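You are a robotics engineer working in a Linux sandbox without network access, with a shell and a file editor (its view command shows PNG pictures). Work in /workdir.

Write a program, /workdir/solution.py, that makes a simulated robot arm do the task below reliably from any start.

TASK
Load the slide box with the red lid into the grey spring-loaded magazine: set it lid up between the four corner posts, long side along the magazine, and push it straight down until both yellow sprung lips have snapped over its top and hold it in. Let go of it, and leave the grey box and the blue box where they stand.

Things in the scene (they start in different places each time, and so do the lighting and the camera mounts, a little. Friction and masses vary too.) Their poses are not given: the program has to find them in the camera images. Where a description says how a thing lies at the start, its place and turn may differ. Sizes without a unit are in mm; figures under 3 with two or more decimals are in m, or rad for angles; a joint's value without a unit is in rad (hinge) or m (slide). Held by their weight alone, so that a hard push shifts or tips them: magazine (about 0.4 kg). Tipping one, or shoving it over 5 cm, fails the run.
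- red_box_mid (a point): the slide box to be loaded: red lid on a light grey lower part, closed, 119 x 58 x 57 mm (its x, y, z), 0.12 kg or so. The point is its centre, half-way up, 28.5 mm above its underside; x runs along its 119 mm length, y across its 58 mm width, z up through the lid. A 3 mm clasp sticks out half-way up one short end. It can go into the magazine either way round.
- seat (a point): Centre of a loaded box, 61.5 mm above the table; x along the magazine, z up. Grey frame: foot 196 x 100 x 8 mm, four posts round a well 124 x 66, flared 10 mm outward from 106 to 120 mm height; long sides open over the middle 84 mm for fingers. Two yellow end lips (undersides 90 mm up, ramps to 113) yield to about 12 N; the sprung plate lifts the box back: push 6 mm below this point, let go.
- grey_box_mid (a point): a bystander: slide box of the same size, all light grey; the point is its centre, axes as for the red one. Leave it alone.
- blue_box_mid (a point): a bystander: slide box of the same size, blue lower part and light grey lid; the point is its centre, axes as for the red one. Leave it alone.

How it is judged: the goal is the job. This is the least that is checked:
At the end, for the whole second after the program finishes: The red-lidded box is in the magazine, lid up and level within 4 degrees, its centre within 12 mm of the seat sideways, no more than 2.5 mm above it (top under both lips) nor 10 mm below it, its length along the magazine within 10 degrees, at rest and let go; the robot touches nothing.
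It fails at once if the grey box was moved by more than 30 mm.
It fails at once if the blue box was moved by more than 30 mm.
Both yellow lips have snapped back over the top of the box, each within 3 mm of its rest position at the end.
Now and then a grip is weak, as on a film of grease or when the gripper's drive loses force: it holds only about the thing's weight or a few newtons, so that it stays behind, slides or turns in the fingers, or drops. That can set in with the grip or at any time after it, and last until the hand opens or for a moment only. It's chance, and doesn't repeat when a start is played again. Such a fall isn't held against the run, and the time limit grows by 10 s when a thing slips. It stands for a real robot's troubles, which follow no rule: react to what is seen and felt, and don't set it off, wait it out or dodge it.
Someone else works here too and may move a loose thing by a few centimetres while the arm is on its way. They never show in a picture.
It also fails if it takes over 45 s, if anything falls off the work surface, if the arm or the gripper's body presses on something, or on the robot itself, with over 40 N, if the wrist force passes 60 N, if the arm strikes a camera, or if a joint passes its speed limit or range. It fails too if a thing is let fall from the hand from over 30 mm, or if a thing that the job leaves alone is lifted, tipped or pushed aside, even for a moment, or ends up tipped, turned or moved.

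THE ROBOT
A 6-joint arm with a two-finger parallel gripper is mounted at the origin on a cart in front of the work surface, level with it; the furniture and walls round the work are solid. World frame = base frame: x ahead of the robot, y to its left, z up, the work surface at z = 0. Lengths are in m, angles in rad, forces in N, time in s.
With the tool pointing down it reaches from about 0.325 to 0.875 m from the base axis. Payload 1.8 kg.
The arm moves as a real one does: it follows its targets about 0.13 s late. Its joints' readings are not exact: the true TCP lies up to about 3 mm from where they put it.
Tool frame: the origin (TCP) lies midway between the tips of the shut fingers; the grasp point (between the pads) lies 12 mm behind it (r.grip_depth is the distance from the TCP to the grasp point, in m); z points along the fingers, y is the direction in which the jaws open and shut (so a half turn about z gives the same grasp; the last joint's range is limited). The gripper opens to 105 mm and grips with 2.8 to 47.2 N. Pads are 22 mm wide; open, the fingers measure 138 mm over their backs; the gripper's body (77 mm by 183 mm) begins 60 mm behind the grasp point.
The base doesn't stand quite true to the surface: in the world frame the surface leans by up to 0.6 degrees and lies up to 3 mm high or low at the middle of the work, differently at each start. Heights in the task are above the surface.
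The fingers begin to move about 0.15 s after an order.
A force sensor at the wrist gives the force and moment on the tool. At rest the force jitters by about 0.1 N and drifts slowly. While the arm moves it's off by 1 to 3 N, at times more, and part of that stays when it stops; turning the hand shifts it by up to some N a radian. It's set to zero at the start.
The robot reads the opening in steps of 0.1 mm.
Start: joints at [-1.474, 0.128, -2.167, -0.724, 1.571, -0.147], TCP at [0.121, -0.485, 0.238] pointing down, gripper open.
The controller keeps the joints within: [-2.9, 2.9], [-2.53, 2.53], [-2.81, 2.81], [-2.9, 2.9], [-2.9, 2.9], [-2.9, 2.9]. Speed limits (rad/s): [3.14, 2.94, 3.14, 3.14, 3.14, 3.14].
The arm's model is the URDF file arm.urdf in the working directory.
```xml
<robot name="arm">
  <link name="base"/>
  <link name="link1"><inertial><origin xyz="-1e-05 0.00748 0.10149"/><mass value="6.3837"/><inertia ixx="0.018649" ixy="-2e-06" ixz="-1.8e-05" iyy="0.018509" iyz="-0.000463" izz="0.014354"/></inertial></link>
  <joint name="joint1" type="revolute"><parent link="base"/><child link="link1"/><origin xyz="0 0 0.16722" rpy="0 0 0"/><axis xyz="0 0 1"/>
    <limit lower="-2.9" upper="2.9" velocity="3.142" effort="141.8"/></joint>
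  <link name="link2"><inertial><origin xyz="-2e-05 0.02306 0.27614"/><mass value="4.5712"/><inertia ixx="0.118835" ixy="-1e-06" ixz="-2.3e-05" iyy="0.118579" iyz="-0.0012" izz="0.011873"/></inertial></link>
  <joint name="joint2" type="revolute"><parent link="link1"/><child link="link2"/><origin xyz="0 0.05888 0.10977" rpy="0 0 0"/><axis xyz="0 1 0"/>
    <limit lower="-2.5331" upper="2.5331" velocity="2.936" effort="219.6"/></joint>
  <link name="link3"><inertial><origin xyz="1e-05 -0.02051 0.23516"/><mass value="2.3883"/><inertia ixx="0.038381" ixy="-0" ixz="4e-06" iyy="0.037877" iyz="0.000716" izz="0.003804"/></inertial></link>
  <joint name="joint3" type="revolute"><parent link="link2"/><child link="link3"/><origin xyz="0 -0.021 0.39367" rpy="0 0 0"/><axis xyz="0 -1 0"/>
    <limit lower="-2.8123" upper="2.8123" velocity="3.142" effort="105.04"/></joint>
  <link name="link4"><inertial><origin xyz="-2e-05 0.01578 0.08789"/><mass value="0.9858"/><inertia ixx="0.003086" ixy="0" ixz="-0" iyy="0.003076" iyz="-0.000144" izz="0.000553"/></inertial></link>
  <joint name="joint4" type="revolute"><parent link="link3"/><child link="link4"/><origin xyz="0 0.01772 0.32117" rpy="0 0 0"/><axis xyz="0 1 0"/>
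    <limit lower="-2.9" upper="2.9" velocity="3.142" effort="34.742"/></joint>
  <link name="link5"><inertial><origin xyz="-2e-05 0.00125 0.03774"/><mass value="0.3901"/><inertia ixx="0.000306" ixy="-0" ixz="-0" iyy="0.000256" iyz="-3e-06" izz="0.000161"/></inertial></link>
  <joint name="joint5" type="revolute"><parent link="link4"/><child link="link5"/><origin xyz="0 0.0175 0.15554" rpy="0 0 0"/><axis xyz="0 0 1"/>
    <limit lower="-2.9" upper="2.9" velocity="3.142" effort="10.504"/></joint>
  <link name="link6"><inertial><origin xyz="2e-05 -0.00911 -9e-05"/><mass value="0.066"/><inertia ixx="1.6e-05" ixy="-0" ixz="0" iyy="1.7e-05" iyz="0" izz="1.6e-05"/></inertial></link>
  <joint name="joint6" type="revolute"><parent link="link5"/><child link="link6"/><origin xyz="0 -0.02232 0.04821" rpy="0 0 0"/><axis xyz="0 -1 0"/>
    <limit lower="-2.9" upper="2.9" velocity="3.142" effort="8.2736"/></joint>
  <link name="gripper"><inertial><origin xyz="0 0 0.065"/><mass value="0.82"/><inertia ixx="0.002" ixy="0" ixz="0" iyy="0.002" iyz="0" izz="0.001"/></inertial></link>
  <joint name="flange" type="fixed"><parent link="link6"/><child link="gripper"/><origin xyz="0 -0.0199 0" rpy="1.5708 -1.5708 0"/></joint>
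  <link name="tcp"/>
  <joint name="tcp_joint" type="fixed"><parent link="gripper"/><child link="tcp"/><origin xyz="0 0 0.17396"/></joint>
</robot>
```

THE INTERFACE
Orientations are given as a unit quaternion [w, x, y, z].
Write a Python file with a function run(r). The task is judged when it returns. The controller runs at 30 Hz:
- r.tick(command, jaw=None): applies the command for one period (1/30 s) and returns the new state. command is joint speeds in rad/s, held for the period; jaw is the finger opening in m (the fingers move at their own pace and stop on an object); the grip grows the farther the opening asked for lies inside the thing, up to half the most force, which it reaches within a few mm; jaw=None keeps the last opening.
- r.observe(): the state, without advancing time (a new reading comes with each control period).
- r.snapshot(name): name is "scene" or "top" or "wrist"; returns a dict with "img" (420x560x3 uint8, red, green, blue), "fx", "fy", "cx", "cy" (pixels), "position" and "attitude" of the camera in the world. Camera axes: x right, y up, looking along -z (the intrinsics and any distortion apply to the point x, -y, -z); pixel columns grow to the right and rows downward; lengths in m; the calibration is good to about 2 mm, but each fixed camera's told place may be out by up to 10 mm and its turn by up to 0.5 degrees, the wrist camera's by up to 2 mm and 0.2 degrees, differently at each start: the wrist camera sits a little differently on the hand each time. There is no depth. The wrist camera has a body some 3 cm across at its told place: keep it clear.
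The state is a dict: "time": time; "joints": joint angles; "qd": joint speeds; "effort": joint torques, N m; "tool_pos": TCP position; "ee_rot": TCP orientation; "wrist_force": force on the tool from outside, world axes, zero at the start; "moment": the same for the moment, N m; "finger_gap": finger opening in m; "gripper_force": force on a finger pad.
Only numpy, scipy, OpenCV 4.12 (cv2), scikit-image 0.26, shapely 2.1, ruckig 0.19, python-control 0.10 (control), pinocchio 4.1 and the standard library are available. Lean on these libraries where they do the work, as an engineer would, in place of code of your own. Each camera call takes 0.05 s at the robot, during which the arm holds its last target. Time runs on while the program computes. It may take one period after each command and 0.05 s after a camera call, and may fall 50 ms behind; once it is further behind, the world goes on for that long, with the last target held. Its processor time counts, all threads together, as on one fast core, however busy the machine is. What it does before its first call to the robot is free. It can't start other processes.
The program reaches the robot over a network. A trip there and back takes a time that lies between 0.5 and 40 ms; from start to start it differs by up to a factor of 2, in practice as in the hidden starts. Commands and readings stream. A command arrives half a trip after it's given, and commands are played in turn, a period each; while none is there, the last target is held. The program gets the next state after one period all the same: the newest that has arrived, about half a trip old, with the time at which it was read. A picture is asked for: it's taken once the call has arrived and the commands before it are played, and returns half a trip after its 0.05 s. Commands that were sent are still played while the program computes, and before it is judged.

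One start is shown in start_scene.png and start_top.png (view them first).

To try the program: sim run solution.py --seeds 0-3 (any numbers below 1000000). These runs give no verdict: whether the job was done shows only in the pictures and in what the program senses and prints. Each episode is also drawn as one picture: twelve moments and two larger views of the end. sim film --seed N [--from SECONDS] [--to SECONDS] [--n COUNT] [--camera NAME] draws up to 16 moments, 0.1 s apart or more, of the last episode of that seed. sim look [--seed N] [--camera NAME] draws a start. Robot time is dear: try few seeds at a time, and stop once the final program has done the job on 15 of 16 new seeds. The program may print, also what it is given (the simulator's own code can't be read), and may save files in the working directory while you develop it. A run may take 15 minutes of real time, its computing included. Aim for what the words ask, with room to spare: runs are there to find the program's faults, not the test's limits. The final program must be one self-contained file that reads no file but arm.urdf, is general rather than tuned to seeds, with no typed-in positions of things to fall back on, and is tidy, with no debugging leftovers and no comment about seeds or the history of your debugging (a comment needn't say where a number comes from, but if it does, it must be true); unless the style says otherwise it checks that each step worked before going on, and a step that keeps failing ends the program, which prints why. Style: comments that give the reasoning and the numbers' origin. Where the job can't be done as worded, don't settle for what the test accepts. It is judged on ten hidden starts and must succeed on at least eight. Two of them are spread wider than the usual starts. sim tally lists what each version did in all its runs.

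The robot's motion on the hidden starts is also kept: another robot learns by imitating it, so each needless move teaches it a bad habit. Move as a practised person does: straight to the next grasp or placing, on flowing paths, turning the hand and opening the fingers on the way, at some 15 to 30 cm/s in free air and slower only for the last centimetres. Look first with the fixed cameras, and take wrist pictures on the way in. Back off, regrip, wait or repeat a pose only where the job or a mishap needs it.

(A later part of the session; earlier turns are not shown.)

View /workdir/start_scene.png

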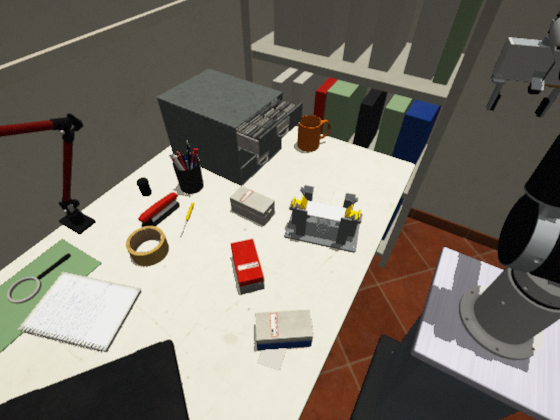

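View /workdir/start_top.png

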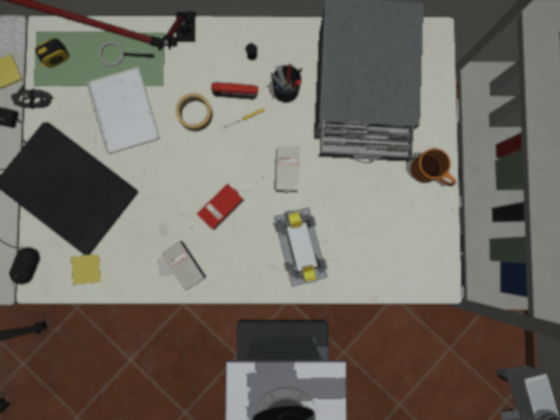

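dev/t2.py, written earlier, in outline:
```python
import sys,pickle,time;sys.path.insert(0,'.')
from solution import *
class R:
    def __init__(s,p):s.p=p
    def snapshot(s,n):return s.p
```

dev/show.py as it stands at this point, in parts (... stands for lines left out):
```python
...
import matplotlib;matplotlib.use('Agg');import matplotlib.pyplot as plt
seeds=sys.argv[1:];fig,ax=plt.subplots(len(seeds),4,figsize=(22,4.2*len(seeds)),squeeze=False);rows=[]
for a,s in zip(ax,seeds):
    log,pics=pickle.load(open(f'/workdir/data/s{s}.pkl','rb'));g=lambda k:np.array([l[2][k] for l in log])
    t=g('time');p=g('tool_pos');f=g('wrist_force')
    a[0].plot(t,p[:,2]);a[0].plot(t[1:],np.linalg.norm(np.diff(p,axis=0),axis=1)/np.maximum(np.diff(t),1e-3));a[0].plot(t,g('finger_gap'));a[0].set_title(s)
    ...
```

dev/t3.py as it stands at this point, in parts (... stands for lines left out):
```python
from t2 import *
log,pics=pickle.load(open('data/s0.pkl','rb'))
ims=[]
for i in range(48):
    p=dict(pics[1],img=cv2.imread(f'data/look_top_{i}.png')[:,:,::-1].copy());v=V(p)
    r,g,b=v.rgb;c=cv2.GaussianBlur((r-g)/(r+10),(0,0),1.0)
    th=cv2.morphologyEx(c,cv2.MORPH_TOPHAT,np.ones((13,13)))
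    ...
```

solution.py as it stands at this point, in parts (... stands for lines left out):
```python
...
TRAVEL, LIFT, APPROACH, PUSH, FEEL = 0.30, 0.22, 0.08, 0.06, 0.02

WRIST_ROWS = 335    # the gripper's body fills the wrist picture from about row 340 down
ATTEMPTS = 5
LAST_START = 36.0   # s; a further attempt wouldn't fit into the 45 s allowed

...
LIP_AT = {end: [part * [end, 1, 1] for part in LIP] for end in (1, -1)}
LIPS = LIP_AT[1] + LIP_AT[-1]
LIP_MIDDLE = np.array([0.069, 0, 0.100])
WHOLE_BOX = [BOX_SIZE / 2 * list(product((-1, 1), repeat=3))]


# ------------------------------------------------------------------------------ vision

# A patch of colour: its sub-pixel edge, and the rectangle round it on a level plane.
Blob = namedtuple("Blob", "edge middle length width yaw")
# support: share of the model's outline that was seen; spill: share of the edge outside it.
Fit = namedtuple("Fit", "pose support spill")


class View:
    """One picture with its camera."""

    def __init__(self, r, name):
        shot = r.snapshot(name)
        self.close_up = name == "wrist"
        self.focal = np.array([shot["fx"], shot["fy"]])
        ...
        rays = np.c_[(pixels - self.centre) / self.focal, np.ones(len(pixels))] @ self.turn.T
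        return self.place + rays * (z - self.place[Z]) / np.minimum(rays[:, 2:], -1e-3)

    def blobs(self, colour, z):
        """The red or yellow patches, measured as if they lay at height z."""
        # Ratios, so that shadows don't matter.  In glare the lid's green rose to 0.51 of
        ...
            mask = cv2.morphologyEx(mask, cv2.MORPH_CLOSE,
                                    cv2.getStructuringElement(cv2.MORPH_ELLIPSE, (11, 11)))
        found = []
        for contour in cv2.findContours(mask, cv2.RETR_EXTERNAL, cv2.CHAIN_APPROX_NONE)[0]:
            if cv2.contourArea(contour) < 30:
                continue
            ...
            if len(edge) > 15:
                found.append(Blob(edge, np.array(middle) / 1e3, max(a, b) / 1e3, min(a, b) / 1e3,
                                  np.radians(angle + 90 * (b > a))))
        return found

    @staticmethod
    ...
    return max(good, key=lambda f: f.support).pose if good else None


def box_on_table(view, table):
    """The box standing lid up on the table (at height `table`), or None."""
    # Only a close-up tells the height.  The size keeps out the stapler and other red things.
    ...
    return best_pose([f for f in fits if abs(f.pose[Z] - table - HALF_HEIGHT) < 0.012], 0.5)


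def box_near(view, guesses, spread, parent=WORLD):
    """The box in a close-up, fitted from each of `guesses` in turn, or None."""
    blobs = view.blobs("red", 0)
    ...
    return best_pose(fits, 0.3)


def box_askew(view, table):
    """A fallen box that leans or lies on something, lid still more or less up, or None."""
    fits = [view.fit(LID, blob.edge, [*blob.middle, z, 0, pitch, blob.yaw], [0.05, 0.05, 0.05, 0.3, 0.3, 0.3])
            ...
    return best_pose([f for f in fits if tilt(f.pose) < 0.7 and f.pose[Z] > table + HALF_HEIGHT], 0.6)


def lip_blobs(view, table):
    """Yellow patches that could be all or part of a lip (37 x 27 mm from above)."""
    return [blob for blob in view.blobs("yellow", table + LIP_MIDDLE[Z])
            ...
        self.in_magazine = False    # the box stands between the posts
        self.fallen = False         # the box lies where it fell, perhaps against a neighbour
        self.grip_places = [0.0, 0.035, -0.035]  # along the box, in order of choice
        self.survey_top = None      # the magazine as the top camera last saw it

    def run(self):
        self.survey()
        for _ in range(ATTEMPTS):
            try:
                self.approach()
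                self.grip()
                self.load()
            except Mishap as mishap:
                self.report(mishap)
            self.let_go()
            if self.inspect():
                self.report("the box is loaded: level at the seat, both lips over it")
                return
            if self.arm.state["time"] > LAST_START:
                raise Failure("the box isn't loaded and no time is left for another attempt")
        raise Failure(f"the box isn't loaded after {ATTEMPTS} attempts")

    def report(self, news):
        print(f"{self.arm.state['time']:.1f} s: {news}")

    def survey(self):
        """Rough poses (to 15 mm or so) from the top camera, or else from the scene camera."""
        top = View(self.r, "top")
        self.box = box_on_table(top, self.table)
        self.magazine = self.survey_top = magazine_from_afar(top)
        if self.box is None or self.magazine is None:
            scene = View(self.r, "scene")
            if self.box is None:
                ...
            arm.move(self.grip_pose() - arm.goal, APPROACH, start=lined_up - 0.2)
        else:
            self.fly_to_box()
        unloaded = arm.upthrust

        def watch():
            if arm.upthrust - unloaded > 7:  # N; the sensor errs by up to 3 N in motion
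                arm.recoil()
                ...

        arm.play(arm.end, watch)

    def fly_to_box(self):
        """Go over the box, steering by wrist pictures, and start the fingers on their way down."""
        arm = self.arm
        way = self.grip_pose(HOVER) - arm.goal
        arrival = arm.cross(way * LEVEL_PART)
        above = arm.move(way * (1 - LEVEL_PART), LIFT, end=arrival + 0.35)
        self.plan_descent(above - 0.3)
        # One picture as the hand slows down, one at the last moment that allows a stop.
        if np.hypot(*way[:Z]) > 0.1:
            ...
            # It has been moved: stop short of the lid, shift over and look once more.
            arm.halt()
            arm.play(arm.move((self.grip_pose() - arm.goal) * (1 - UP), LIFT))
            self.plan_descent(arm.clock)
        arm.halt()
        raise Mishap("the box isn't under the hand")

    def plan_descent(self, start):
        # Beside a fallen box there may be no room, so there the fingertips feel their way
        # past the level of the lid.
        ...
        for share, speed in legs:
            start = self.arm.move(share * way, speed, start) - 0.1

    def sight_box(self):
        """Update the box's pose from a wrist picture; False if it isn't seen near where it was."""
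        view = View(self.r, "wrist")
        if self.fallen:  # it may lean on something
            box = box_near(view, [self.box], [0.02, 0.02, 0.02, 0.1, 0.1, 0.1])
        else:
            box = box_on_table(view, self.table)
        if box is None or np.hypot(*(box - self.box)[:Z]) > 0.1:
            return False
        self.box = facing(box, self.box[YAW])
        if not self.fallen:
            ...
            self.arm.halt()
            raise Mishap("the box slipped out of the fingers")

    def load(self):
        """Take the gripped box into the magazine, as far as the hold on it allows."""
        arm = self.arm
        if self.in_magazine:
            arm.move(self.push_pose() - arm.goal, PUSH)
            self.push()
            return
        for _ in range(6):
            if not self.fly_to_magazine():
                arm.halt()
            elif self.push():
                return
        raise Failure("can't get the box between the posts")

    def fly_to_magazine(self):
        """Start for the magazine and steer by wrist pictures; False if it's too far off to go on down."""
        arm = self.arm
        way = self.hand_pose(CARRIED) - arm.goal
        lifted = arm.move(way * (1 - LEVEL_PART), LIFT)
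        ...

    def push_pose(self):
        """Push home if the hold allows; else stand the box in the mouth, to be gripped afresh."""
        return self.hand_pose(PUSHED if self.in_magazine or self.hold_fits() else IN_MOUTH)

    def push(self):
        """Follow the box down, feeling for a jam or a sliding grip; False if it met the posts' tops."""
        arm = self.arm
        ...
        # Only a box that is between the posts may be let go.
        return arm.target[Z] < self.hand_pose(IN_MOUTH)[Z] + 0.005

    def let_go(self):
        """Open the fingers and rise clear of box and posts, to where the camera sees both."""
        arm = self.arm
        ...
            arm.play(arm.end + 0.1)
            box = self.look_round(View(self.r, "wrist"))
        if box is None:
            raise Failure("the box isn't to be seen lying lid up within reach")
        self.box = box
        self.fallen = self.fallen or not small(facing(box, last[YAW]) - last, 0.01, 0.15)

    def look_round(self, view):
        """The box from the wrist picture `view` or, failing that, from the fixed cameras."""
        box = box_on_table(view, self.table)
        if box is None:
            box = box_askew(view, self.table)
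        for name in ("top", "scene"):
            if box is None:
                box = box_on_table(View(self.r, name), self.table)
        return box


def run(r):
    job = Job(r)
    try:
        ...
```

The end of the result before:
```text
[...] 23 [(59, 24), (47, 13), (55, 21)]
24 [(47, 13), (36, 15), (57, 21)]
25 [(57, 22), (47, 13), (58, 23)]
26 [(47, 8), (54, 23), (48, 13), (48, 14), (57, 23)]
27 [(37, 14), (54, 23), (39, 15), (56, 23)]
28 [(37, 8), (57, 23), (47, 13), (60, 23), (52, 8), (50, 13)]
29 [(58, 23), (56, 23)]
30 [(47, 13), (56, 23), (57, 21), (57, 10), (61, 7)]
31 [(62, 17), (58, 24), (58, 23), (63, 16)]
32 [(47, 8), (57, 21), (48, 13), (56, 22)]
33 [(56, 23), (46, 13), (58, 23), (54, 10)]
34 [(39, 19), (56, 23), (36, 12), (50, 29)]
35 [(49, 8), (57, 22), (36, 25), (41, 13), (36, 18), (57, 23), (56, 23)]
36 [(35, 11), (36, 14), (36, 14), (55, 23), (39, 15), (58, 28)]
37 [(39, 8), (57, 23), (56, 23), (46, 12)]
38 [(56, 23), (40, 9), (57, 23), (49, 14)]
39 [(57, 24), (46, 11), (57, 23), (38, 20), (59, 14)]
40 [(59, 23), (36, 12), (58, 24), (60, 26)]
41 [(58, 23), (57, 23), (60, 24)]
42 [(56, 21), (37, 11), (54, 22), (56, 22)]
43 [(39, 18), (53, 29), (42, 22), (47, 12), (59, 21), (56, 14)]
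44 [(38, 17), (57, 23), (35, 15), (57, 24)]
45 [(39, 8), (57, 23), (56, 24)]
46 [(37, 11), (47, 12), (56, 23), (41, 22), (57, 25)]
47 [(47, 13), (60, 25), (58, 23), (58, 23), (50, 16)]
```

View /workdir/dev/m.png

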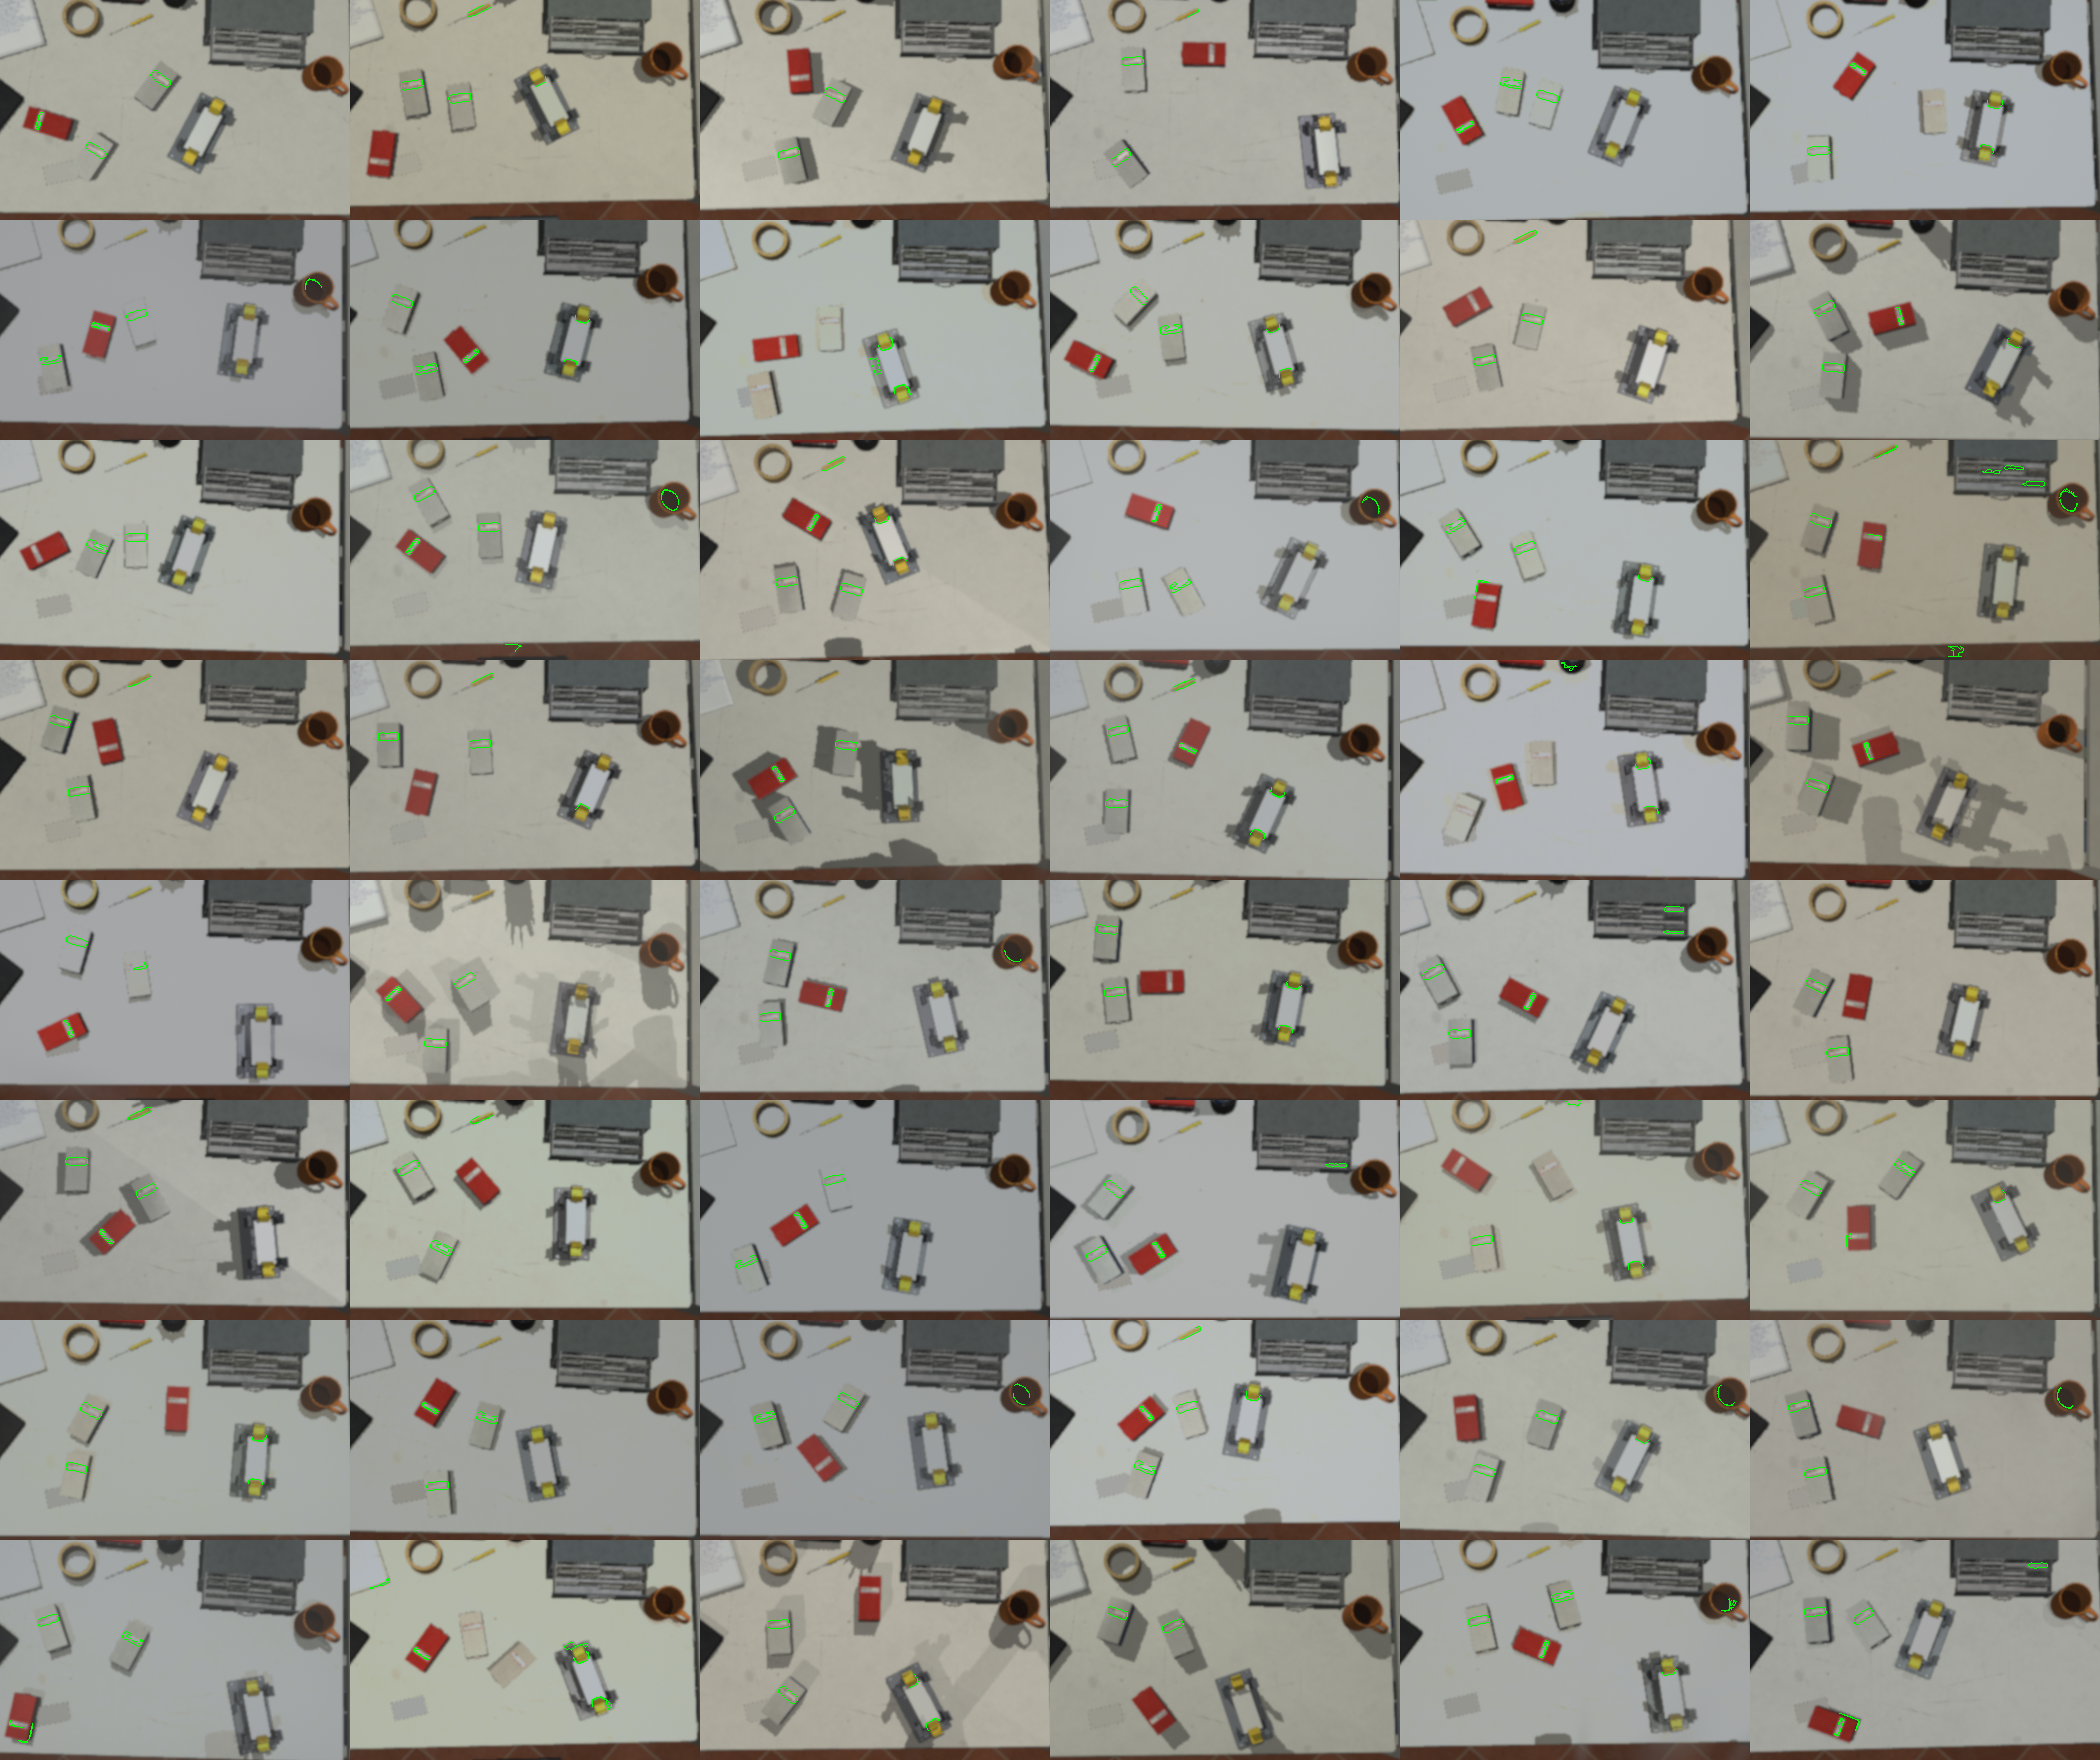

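```bash
cd /workdir; cp solution.py dev/v2.py; python - <<'E'
s=open('solution.py').read()
def rep(a,b):
    global s
    assert s.count(a)==1,a
    s=s.replace(a,b)
def between(a,b,new):
    global s
    i=s.index(a);j=s.index(b,i);s=s[:i]+new+s[j:]
rep('''WHOLE_BOX = [BOX_SIZE / 2 * list(product((-1, 1), repeat=3))]
''','''WHOLE_BOX = [BOX_SIZE / 2 * list(product((-1, 1), repeat=3))]


def lid_seen_from(eye):
    """The red that shows from `eye` (box frame): from below the lid, only the near walls."""
    if eye[Z] > HALF_HEIGHT:
        return LID
    walls = []
    for axis in (X, Y):
        half = LID[0][:, axis].max()
        if abs(eye[axis]) > half:
            wall = LID[0].copy()
            wall[:, axis] = np.sign(eye[axis]) * half + 0.01 * wall[:, axis]
            walls.append(wall)
    return walls or LID
''')
rep('''    def blobs(self, colour, z):''','''    def rectangle(self, contour, z):
        """Middle, length, width and yaw of the rectangle round `contour`, if it lies at height z."""
        middle, (a, b), angle = cv2.minAreaRect(np.float32(1e3 * self.on_plane(contour, z)[:, :2]))
        return np.array(middle) / 1e3, max(a, b) / 1e3, min(a, b) / 1e3, np.radians(angle + 90 * (b > a))

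    def blobs(self, colour, z):''')
between('''        for contour in cv2.findContours(mask''','''        return found''','''        for contour in contours(mask):
            edge = self.sharp_edge(contour, chroma)
            if len(edge) > 15:
                found.append(Blob(edge, *self.rectangle(contour, z)))
''')
rep('''class View:''','''def contours(mask):
    found = cv2.findContours(np.uint8(mask), cv2.RETR_EXTERNAL, cv2.CHAIN_APPROX_NONE)[0]
    return [np.float32(contour[:, 0]) for contour in found if cv2.contourArea(contour) > 30]


class View:''')
between('def box_on_table(','def box_near(','''def red_blobs(view, z, least_width):
    """Red patches within reach and about as long as the box."""
    return [blob for blob in view.blobs("red", z) if within_reach(blob.middle)
            and least_width < blob.width < 0.1 and 0.07 < blob.length < 0.16]


def upright_fits(view, table):
    """Fits of a box that stands lid up on the table, whose height is `table`."""
    # Only a close-up tells the height.  The width keeps out the red stapler.
    fits = [view.fit(LID, blob.edge, [*blob.middle, table + HALF_HEIGHT, 0, 0, blob.yaw],
                     [0.03, 0.03, 0.004 * view.close_up, 0, 0, 0.3])
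            for blob in red_blobs(view, table + BOX_SIZE[Z], 0.045)]
    return [f for f in fits if abs(f.pose[Z] - table - HALF_HEIGHT) < 0.012]


def on_side_fits(view, table):
    """Fits of a box that lies on a long side, with the lid facing either way."""
    fits = []
    for blob, turn in product(red_blobs(view, table + BOX_SIZE[Y], 0.015), (0, np.pi)):
        guess = np.r_[blob.middle, table + BOX_SIZE[Y] / 2, np.pi / 2, 0, blob.yaw + turn]
        guess[:ROLL] -= LID[0][:, Z].mean() * se3(guess).rotation[:, Z]
        parts = lid_seen_from(se3(guess).actInv(view.place))
        fits.append(view.fit(parts, blob.edge, guess, [0.03, 0.03, 0, 0, 0, 0.3]))
    return fits


def askew_fits(view, table):
    """Fits of a box that leans or lies on something, its lid still more or less up."""
    fits = [view.fit(LID, blob.edge, [*blob.middle, z, 0, 0, blob.yaw], [0.05, 0.05, 0.05, 0.3, 0.3, 0.3])
            for z in table + HALF_HEIGHT + np.array([0.02, 0.06, POST_TOP])
            for blob in red_blobs(view, z + HALF_HEIGHT, 0.04)]
    return [f for f in fits if tilt(f.pose) < 0.7 and f.pose[Z] > table + HALF_HEIGHT]


def box_on_table(view, table):
    return best_pose(upright_fits(view, table), 0.5)


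def box_anyhow(view, table):
    """The box, upright or as a fall may leave it, or None."""
    fits = upright_fits(view, table) + on_side_fits(view, table)
    if view.close_up and best_pose(fits, 0.8) is None:
        fits += askew_fits(view, table)
    return best_pose(fits, 0.55)


''')
between('def box_askew(','def lip_blobs(','''def bystanders(view):
    """The ground that the other boxes may cover, from the top camera.

    Their lids are nearly the desk's colour, but each has a red-framed label across it, which
    blurs into a pink patch of about 57 x 23 mm.  The box ends within 85 mm either side of it.
    """
    red, green, blue = view.rgb
    pink = cv2.GaussianBlur((red - 2 * green + blue) / (red + 10), (0, 0), 1)  # blind to warm light
    pink = cv2.morphologyEx(pink, cv2.MORPH_TOPHAT, np.ones((13, 13)))
    strong = cv2.dilate(np.uint8((green < 0.75 * red) | (blue < 0.7 * green)), np.ones((9, 9)))
    labels = [view.rectangle(contour, BOX_SIZE[Z]) for contour in contours((pink > 0.022) & (strong == 0))]
    return union_all([footprint(np.r_[middle, 0, 0, 0, yaw], BOX_SIZE[Y] / 2, 0.085)
                      for middle, length, width, yaw in labels if 0.04 < length < 0.07 and 0.012 < width < 0.032])


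''')
between('    def run(self):','    def report(','''    def run(self):
        self.survey()
        for _ in range(ATTEMPTS):
            try:
                if tilt(self.box) > np.pi / 4:
                    self.tip_upright()
                else:
                    self.approach()
                    self.grip()
                    self.load()
            except Mishap as mishap:
                self.report(mishap)
            self.let_go()
            if self.inspect():
                self.report("the box is loaded: level at the seat, both lips over it")
                return
            if self.arm.state["time"] > LAST_START:
                raise Failure("the box isn't loaded and no time is left for another attempt")
        raise Failure(f"the box isn't loaded after {ATTEMPTS} attempts")

''')
rep("ATTEMPTS = 5","ATTEMPTS = 6")
rep('''        self.survey_top = None      # the magazine as the top camera last saw it
''','''        self.top = View(r, "top")   # the table before the arm is in the way
        self.top_magazine = None    # the magazine as the top camera last saw it
''')
rep('''        top = View(self.r, "top")
        self.box = box_on_table(top, self.table)
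        self.magazine = self.survey_top = magazine_from_afar(top)
''','''        self.box = box_on_table(self.top, self.table)
        self.magazine = self.top_magazine = magazine_from_afar(self.top)
''')
s=s.replace("survey_top","top_magazine")
between('''        unloaded = arm.upthrust

        def watch():''','    def fly_to_box(','''        if not self.lower_fingers():
            if self.fallen and not self.in_magazine:
                self.grip_places.remove(self.grip_place()[0])
            raise Mishap("a finger came down on something")

    def lower_fingers(self):
        """Play out a planned descent; False if it had to stop at a touch."""
        arm = self.arm
        unloaded = arm.upthrust
        while arm.clock < arm.end:
            arm.step()
            if arm.upthrust - unloaded > 7:  # N; the sensor errs by up to 3 N in motion
                arm.recoil()
                return False
        return True

''')
rep("self.plan_descent(above - 0.3)","self.plan_descent(self.grip_pose(), above - 0.3)")
rep("self.plan_descent(arm.clock)","self.plan_descent(self.grip_pose(), arm.clock)")
between('    def plan_descent(','    def sight_box(','''    def plan_descent(self, pose, start):
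        way = pose - self.arm.goal
        legs = [(1.0, APPROACH)]
        if self.fallen:
            # There may be no room beside the box, so the fingertips feel their way past the
            # level of the neighbours' lids.
            edges = self.table + BOX_SIZE[Z] + np.array([0.007, -0.006])
            first, second = np.clip((edges - self.arm.goal[Z]) / min(way[Z], -1e-3), 0, 1)
            legs = [(first, APPROACH), (second - first, FEEL), (1 - second, APPROACH)]
        for share, speed in legs:
            start = self.arm.move(share * way, speed, start) - 0.1

''')
between('    def load(self):','    def fly_to_magazine(','''    def load(self):
        """Take the gripped box into the magazine, as far as the hold on it allows."""
        arm = self.arm
        # A box that stands in the magazine goes straight down, unless it has caught on a
        # flare and leans: that one would jam, so it is lifted clear and levelled first.
        if self.in_magazine and (tilt(self.box) < 0.1 or self.box[Z] - self.magazine[Z] < 0.1):
            arm.move(self.push_pose() - arm.goal, PUSH)
            if self.push(unloaded=0.0):
                return
        for _ in range(6):
            if not self.fly_to_magazine():
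                arm.halt()
            elif self.push(unloaded=arm.upthrust):
                return
        raise Failure("can't get the box between the posts")

''')
rep("PUSHED if self.in_magazine or self.hold_fits() else IN_MOUTH","PUSHED if self.hold_fits() else IN_MOUTH")
between('    def push(self):','    def let_go(','''    def push(self, unloaded):
        """Follow the box down, feeling for a jam or a sliding grip; False if it must go in anew."""
        arm = self.arm
        bottom, forces = arm.end, [0.0]

        def descend(until):
            while arm.clock < until and forces[-1] < 25:  # N; a clean push peaks at 12
                arm.step()
                self.watch_grip()
                forces.append(arm.upthrust - unloaded)
            return forces[-1] < 25

        # Lips and plate resist with some 5 N at 0.85 s from the bottom and 7 N at 0.4 s.  Much
        # less suggests that the fingers are sliding down the box, and a picture settles it.
        for early, least in ((0.85, 2.5), (0.4, 4.5)):
            if descend(bottom - early) and np.mean(forces[-6:]) < least and self.hold_fits():
                before = self.held[Z]
                self.measure_hold(View(self.r, "wrist"))
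                if self.held[Z] - before > 0.006:
                    arm.halt()
                    raise Mishap("the box slid in the fingers during the push")
        if descend(bottom + 0.25):  # the arm's lag, and time for the lips to snap
            if not self.hold_fits():
                self.report("the box sat badly in the hand, so it is set in to be gripped afresh")
            return True
        arm.recoil()
        self.report("the box met something hard")
        # Near the seat a lip may have snapped over it, and pulling would lift the magazine.
        return arm.target[Z] < self.hand_pose(SEAT)[Z] + 0.012

    def tipping_pose(self, angle, back=0.0):
        """The hand's pose with the fingertips against the lid of a box on its side, tipped by `angle`."""
        out = se3(self.box).rotation[:, Z]
        pivot = np.r_[(self.box[:ROLL] - HALF_HEIGHT * out)[:Z], self.table]
        # The tips touch 14 mm under the upper edge: high for leverage, yet unlikely to ride over it.
        touch = complex(BOX_SIZE[Z], BOX_SIZE[Y] - 0.014) * np.exp(1j * angle)
        place = pivot + (touch.real + FINGER[0] + back) * out + [0, 0, touch.imag]
        ways = reachable_ways(np.r_[place, 0, 0, np.arctan2(out[Y], out[X])])
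        return min(ways, key=lambda way: abs(way[YAW] - self.arm.goal[YAW]))

    def tip_upright(self):
        """Push a box that has fallen on its side back on to its underside.

        It can't be turned lid up in the hand: the faces that the fingers would need are
        the one on top and the one on the table.
        """
        arm = self.arm
        self.report("the box lies on its side")
        arm.jaw = 0.05  # two points of contact, so that it doesn't slew
        way = self.tipping_pose(0, 0.008) - arm.goal
        arrival = arm.cross(way * LEVEL_PART)
        arm.move((self.table + LOOK_HEIGHT - 0.02 - arm.goal[Z]) * UP, LIFT, end=arrival + 0.2)
        arm.play(arm.end + 0.1)
        box = best_pose(on_side_fits(View(self.r, "wrist"), self.table), 0.5)
        if box is None:
            raise Mishap("the box isn't under the hand")
        self.box = box
        start, touch, over = self.tipping_pose(0, 0.008), self.tipping_pose(0), self.tipping_pose(0.95)

        landing = np.r_[se3(box).act(np.array([0, 0, -BOX_SIZE[Z]])), 0, 0, box[YAW]]
        frame = footprint(self.magazine, *FRAME)
        if (footprint(landing, *BOX_SIZE[:Z] / 2).intersects(bystanders(self.top) | frame)
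                or footprint(start, *BODY[:Z]).intersects(frame) or not within_reach(landing)):
            raise Failure("there is no room to tip the box upright")

        lined_up = arm.move((start - arm.goal) * LEVEL_PART, LIFT)
        self.plan_descent(start, lined_up - 0.2)
        if not self.lower_fingers():
            raise Failure("there is no room for the fingers beside the box")
        # The tips follow their point of contact round the far lower edge; past 0.8 rad it falls.
        touching = arm.move(touch - start, FEEL)
        arm.move(over - touch, PUSH, start=touching - 0.2, bow=self.tipping_pose(0.475) - (touch + over) / 2)
        arm.play(arm.end + 0.15)

''')
between('''        box = box_on_table(view, self.table)
        if box is None:
            box = box_askew''','''        return box


def run''','''        box = box_anyhow(view, self.table)
        for name in ("top", "scene"):
            if box is None:
                box = box_anyhow(View(self.r, name), self.table)
''')
rep("the box isn't to be seen lying lid up within reach","the box isn't to be seen within reach, lid up or on its side")
open('solution.py','w').write(s)
E
sed -i "s/'box_askew'/'box_anyhow'/" dev/wrap.py
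cat > dev/t3.py <<'E'
from t2 import *
import shapely
for s,z,t0 in(('12',-.001,7),('16',.002,7),('13',0,8),('9',-.002,15.9),('2',-.002,0)):
    log,pics=pickle.load(open(f'data/s{s}.pkl','rb'))
    for p in pics:
        if t0<p['state']['time']<t0+(5 if s!='9' else 2):
            v=V(p);t=time.process_time();b=box_anyhow(v,z);t=time.process_time()-t
            print(s,p['name'],'%.1f'%p['state']['time'],None if b is None else b*S,['%.2f/%.2f'%f[1:] for f in upright_fits(v,z)],['%.2f/%.2f'%f[1:] for f in on_side_fits(v,z)],'%.0f ms'%(t*1e3))
log,pics=pickle.load(open('data/s0.pkl','rb'))
ims=[]
for i in range(48):
    p=dict(pics[1],img=cv2.imread(f'data/look_top_{i}.png')[:,:,::-1].copy());v=V(p);im=p['img'][:,:,::-1].copy()
    for g in shapely.get_parts(bystanders(v)):
        c=np.array(g.exterior.coords);cv2.polylines(im,[v.project(np.c_[c,np.full(len(c),.057)]).round().astype(np.int32)],True,(0,255,0))
    ims.append(im[90:310,120:470])
cv2.imwrite('dev/m.png',np.vstack([np.hstack(ims[i*6:i*6+6]) for i in range(8)]))
E
OMP_NUM_THREADS=1 python dev/t3.py
```

View /workdir/dev/m.png

```text
12 wrist 8.1 [481.9 124.9  28.   90.    0.    1.6] [] ['0.62/0.00', '0.55/0.22'] 18 ms
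12 top 8.2 None [] [] 5 ms
12 scene 8.2 [484.4 122.4  28.   90.    0.    1.3] [] ['0.75/0.00', '0.41/0.00'] 13 ms
12 wrist 9.2 [481.3 124.7  28.   90.    0.    3.2] [] ['0.79/0.00', '0.79/0.00'] 25 ms
12 top 9.3 [477.   95.4  28.   90.    0.  181.7] [] ['0.41/0.00', '0.65/0.00'] 14 ms
12 scene 9.3 [484.4 122.4  28.   90.    0.    1.5] [] ['0.75/0.00', '0.41/0.00'] 15 ms
12 wrist 10.3 [480.9 124.8  28.   90.    0.    2.7] [] ['0.83/0.00', '0.47/0.00'] 17 ms
12 top 10.4 [487.5  95.7  28.   90.    0.  181.7] [] ['0.59/0.00', '0.94/0.00'] 16 ms
12 scene 10.4 [484.5 122.3  28.   90.    0.    1.4] [] ['0.75/0.00', '0.41/0.00'] 15 ms
12 wrist 11.4 [480.9 124.7  28.   90.    0.    2.5] [] ['0.83/0.00', '0.46/0.00'] 17 ms
16 wrist 7.4 [445.4 261.2  31.   90.    0.  194.7] [] ['0.43/0.00', '0.85/0.00'] 13 ms
16 top 7.5 [444.7 250.4  31.   90.    0.  194.6] [] ['0.40/0.00', '0.92/0.00'] 20 ms
16 scene 7.6 [451.1 267.7  31.   90.    0.  194.4] [] ['0.55/0.36', '0.82/0.00'] 22 ms
16 wrist 8.7 [445.3 260.8  31.   90.    0.  194.8] [] ['0.45/0.00', '0.86/0.00'] 17 ms
16 top 8.7 None [] [] 7 ms
16 scene 8.8 [451.  267.7  31.   90.    0.  194.4] [] ['0.55/0.36', '0.80/0.00'] 19 ms
13 wrist 8.4 [538.3  18.   32.9   7.3   2.6 141.6] ['0.60/0.00'] ['0.11/0.78', '0.11/0.78'] 47 ms
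13 wrist 9.7 [538.5  18.2  34.8   5.    2.2 141.6] ['0.71/0.00'] ['0.08/0.65', '0.40/0.52'] 62 ms
13 wrist 11.2 [534.8  27.   33.4   0.    0.  142.6] ['0.84/0.00'] ['0.53/0.51', '0.11/0.84'] 20 ms
13 wrist 12.1 [534.1  23.5  35.5   7.2   1.6 142.6] ['0.56/0.00'] ['0.06/0.54', '0.06/0.68'] 52 ms
9 wrist 16.1 [ 537.4 -129.1  130.5   -0.8  -18.7    2.5] [] [] 26 ms
9 wrist 17.2 [ 537.2 -129.8  130.3   -3.4  -18.4    2.5] [] [] 44 ms
2 wrist 0.1 None [] [] 5 ms
2 top 0.1 [675.7 184.3  26.5   0.    0.    3.5] ['0.86/0.00'] ['0.48/0.42', '0.22/0.75'] 22 ms
2 wrist 3.3 [662.1 182.8  24.7   0.    0.    3.7] ['0.97/0.00'] ['0.51/0.52', '0.18/0.84'] 20 ms
2 wrist 4.0 [679.6 171.7  26.4   0.    0.    3.8] ['0.98/0.00'] ['0.09/0.85', '0.51/0.53'] 21 ms
```

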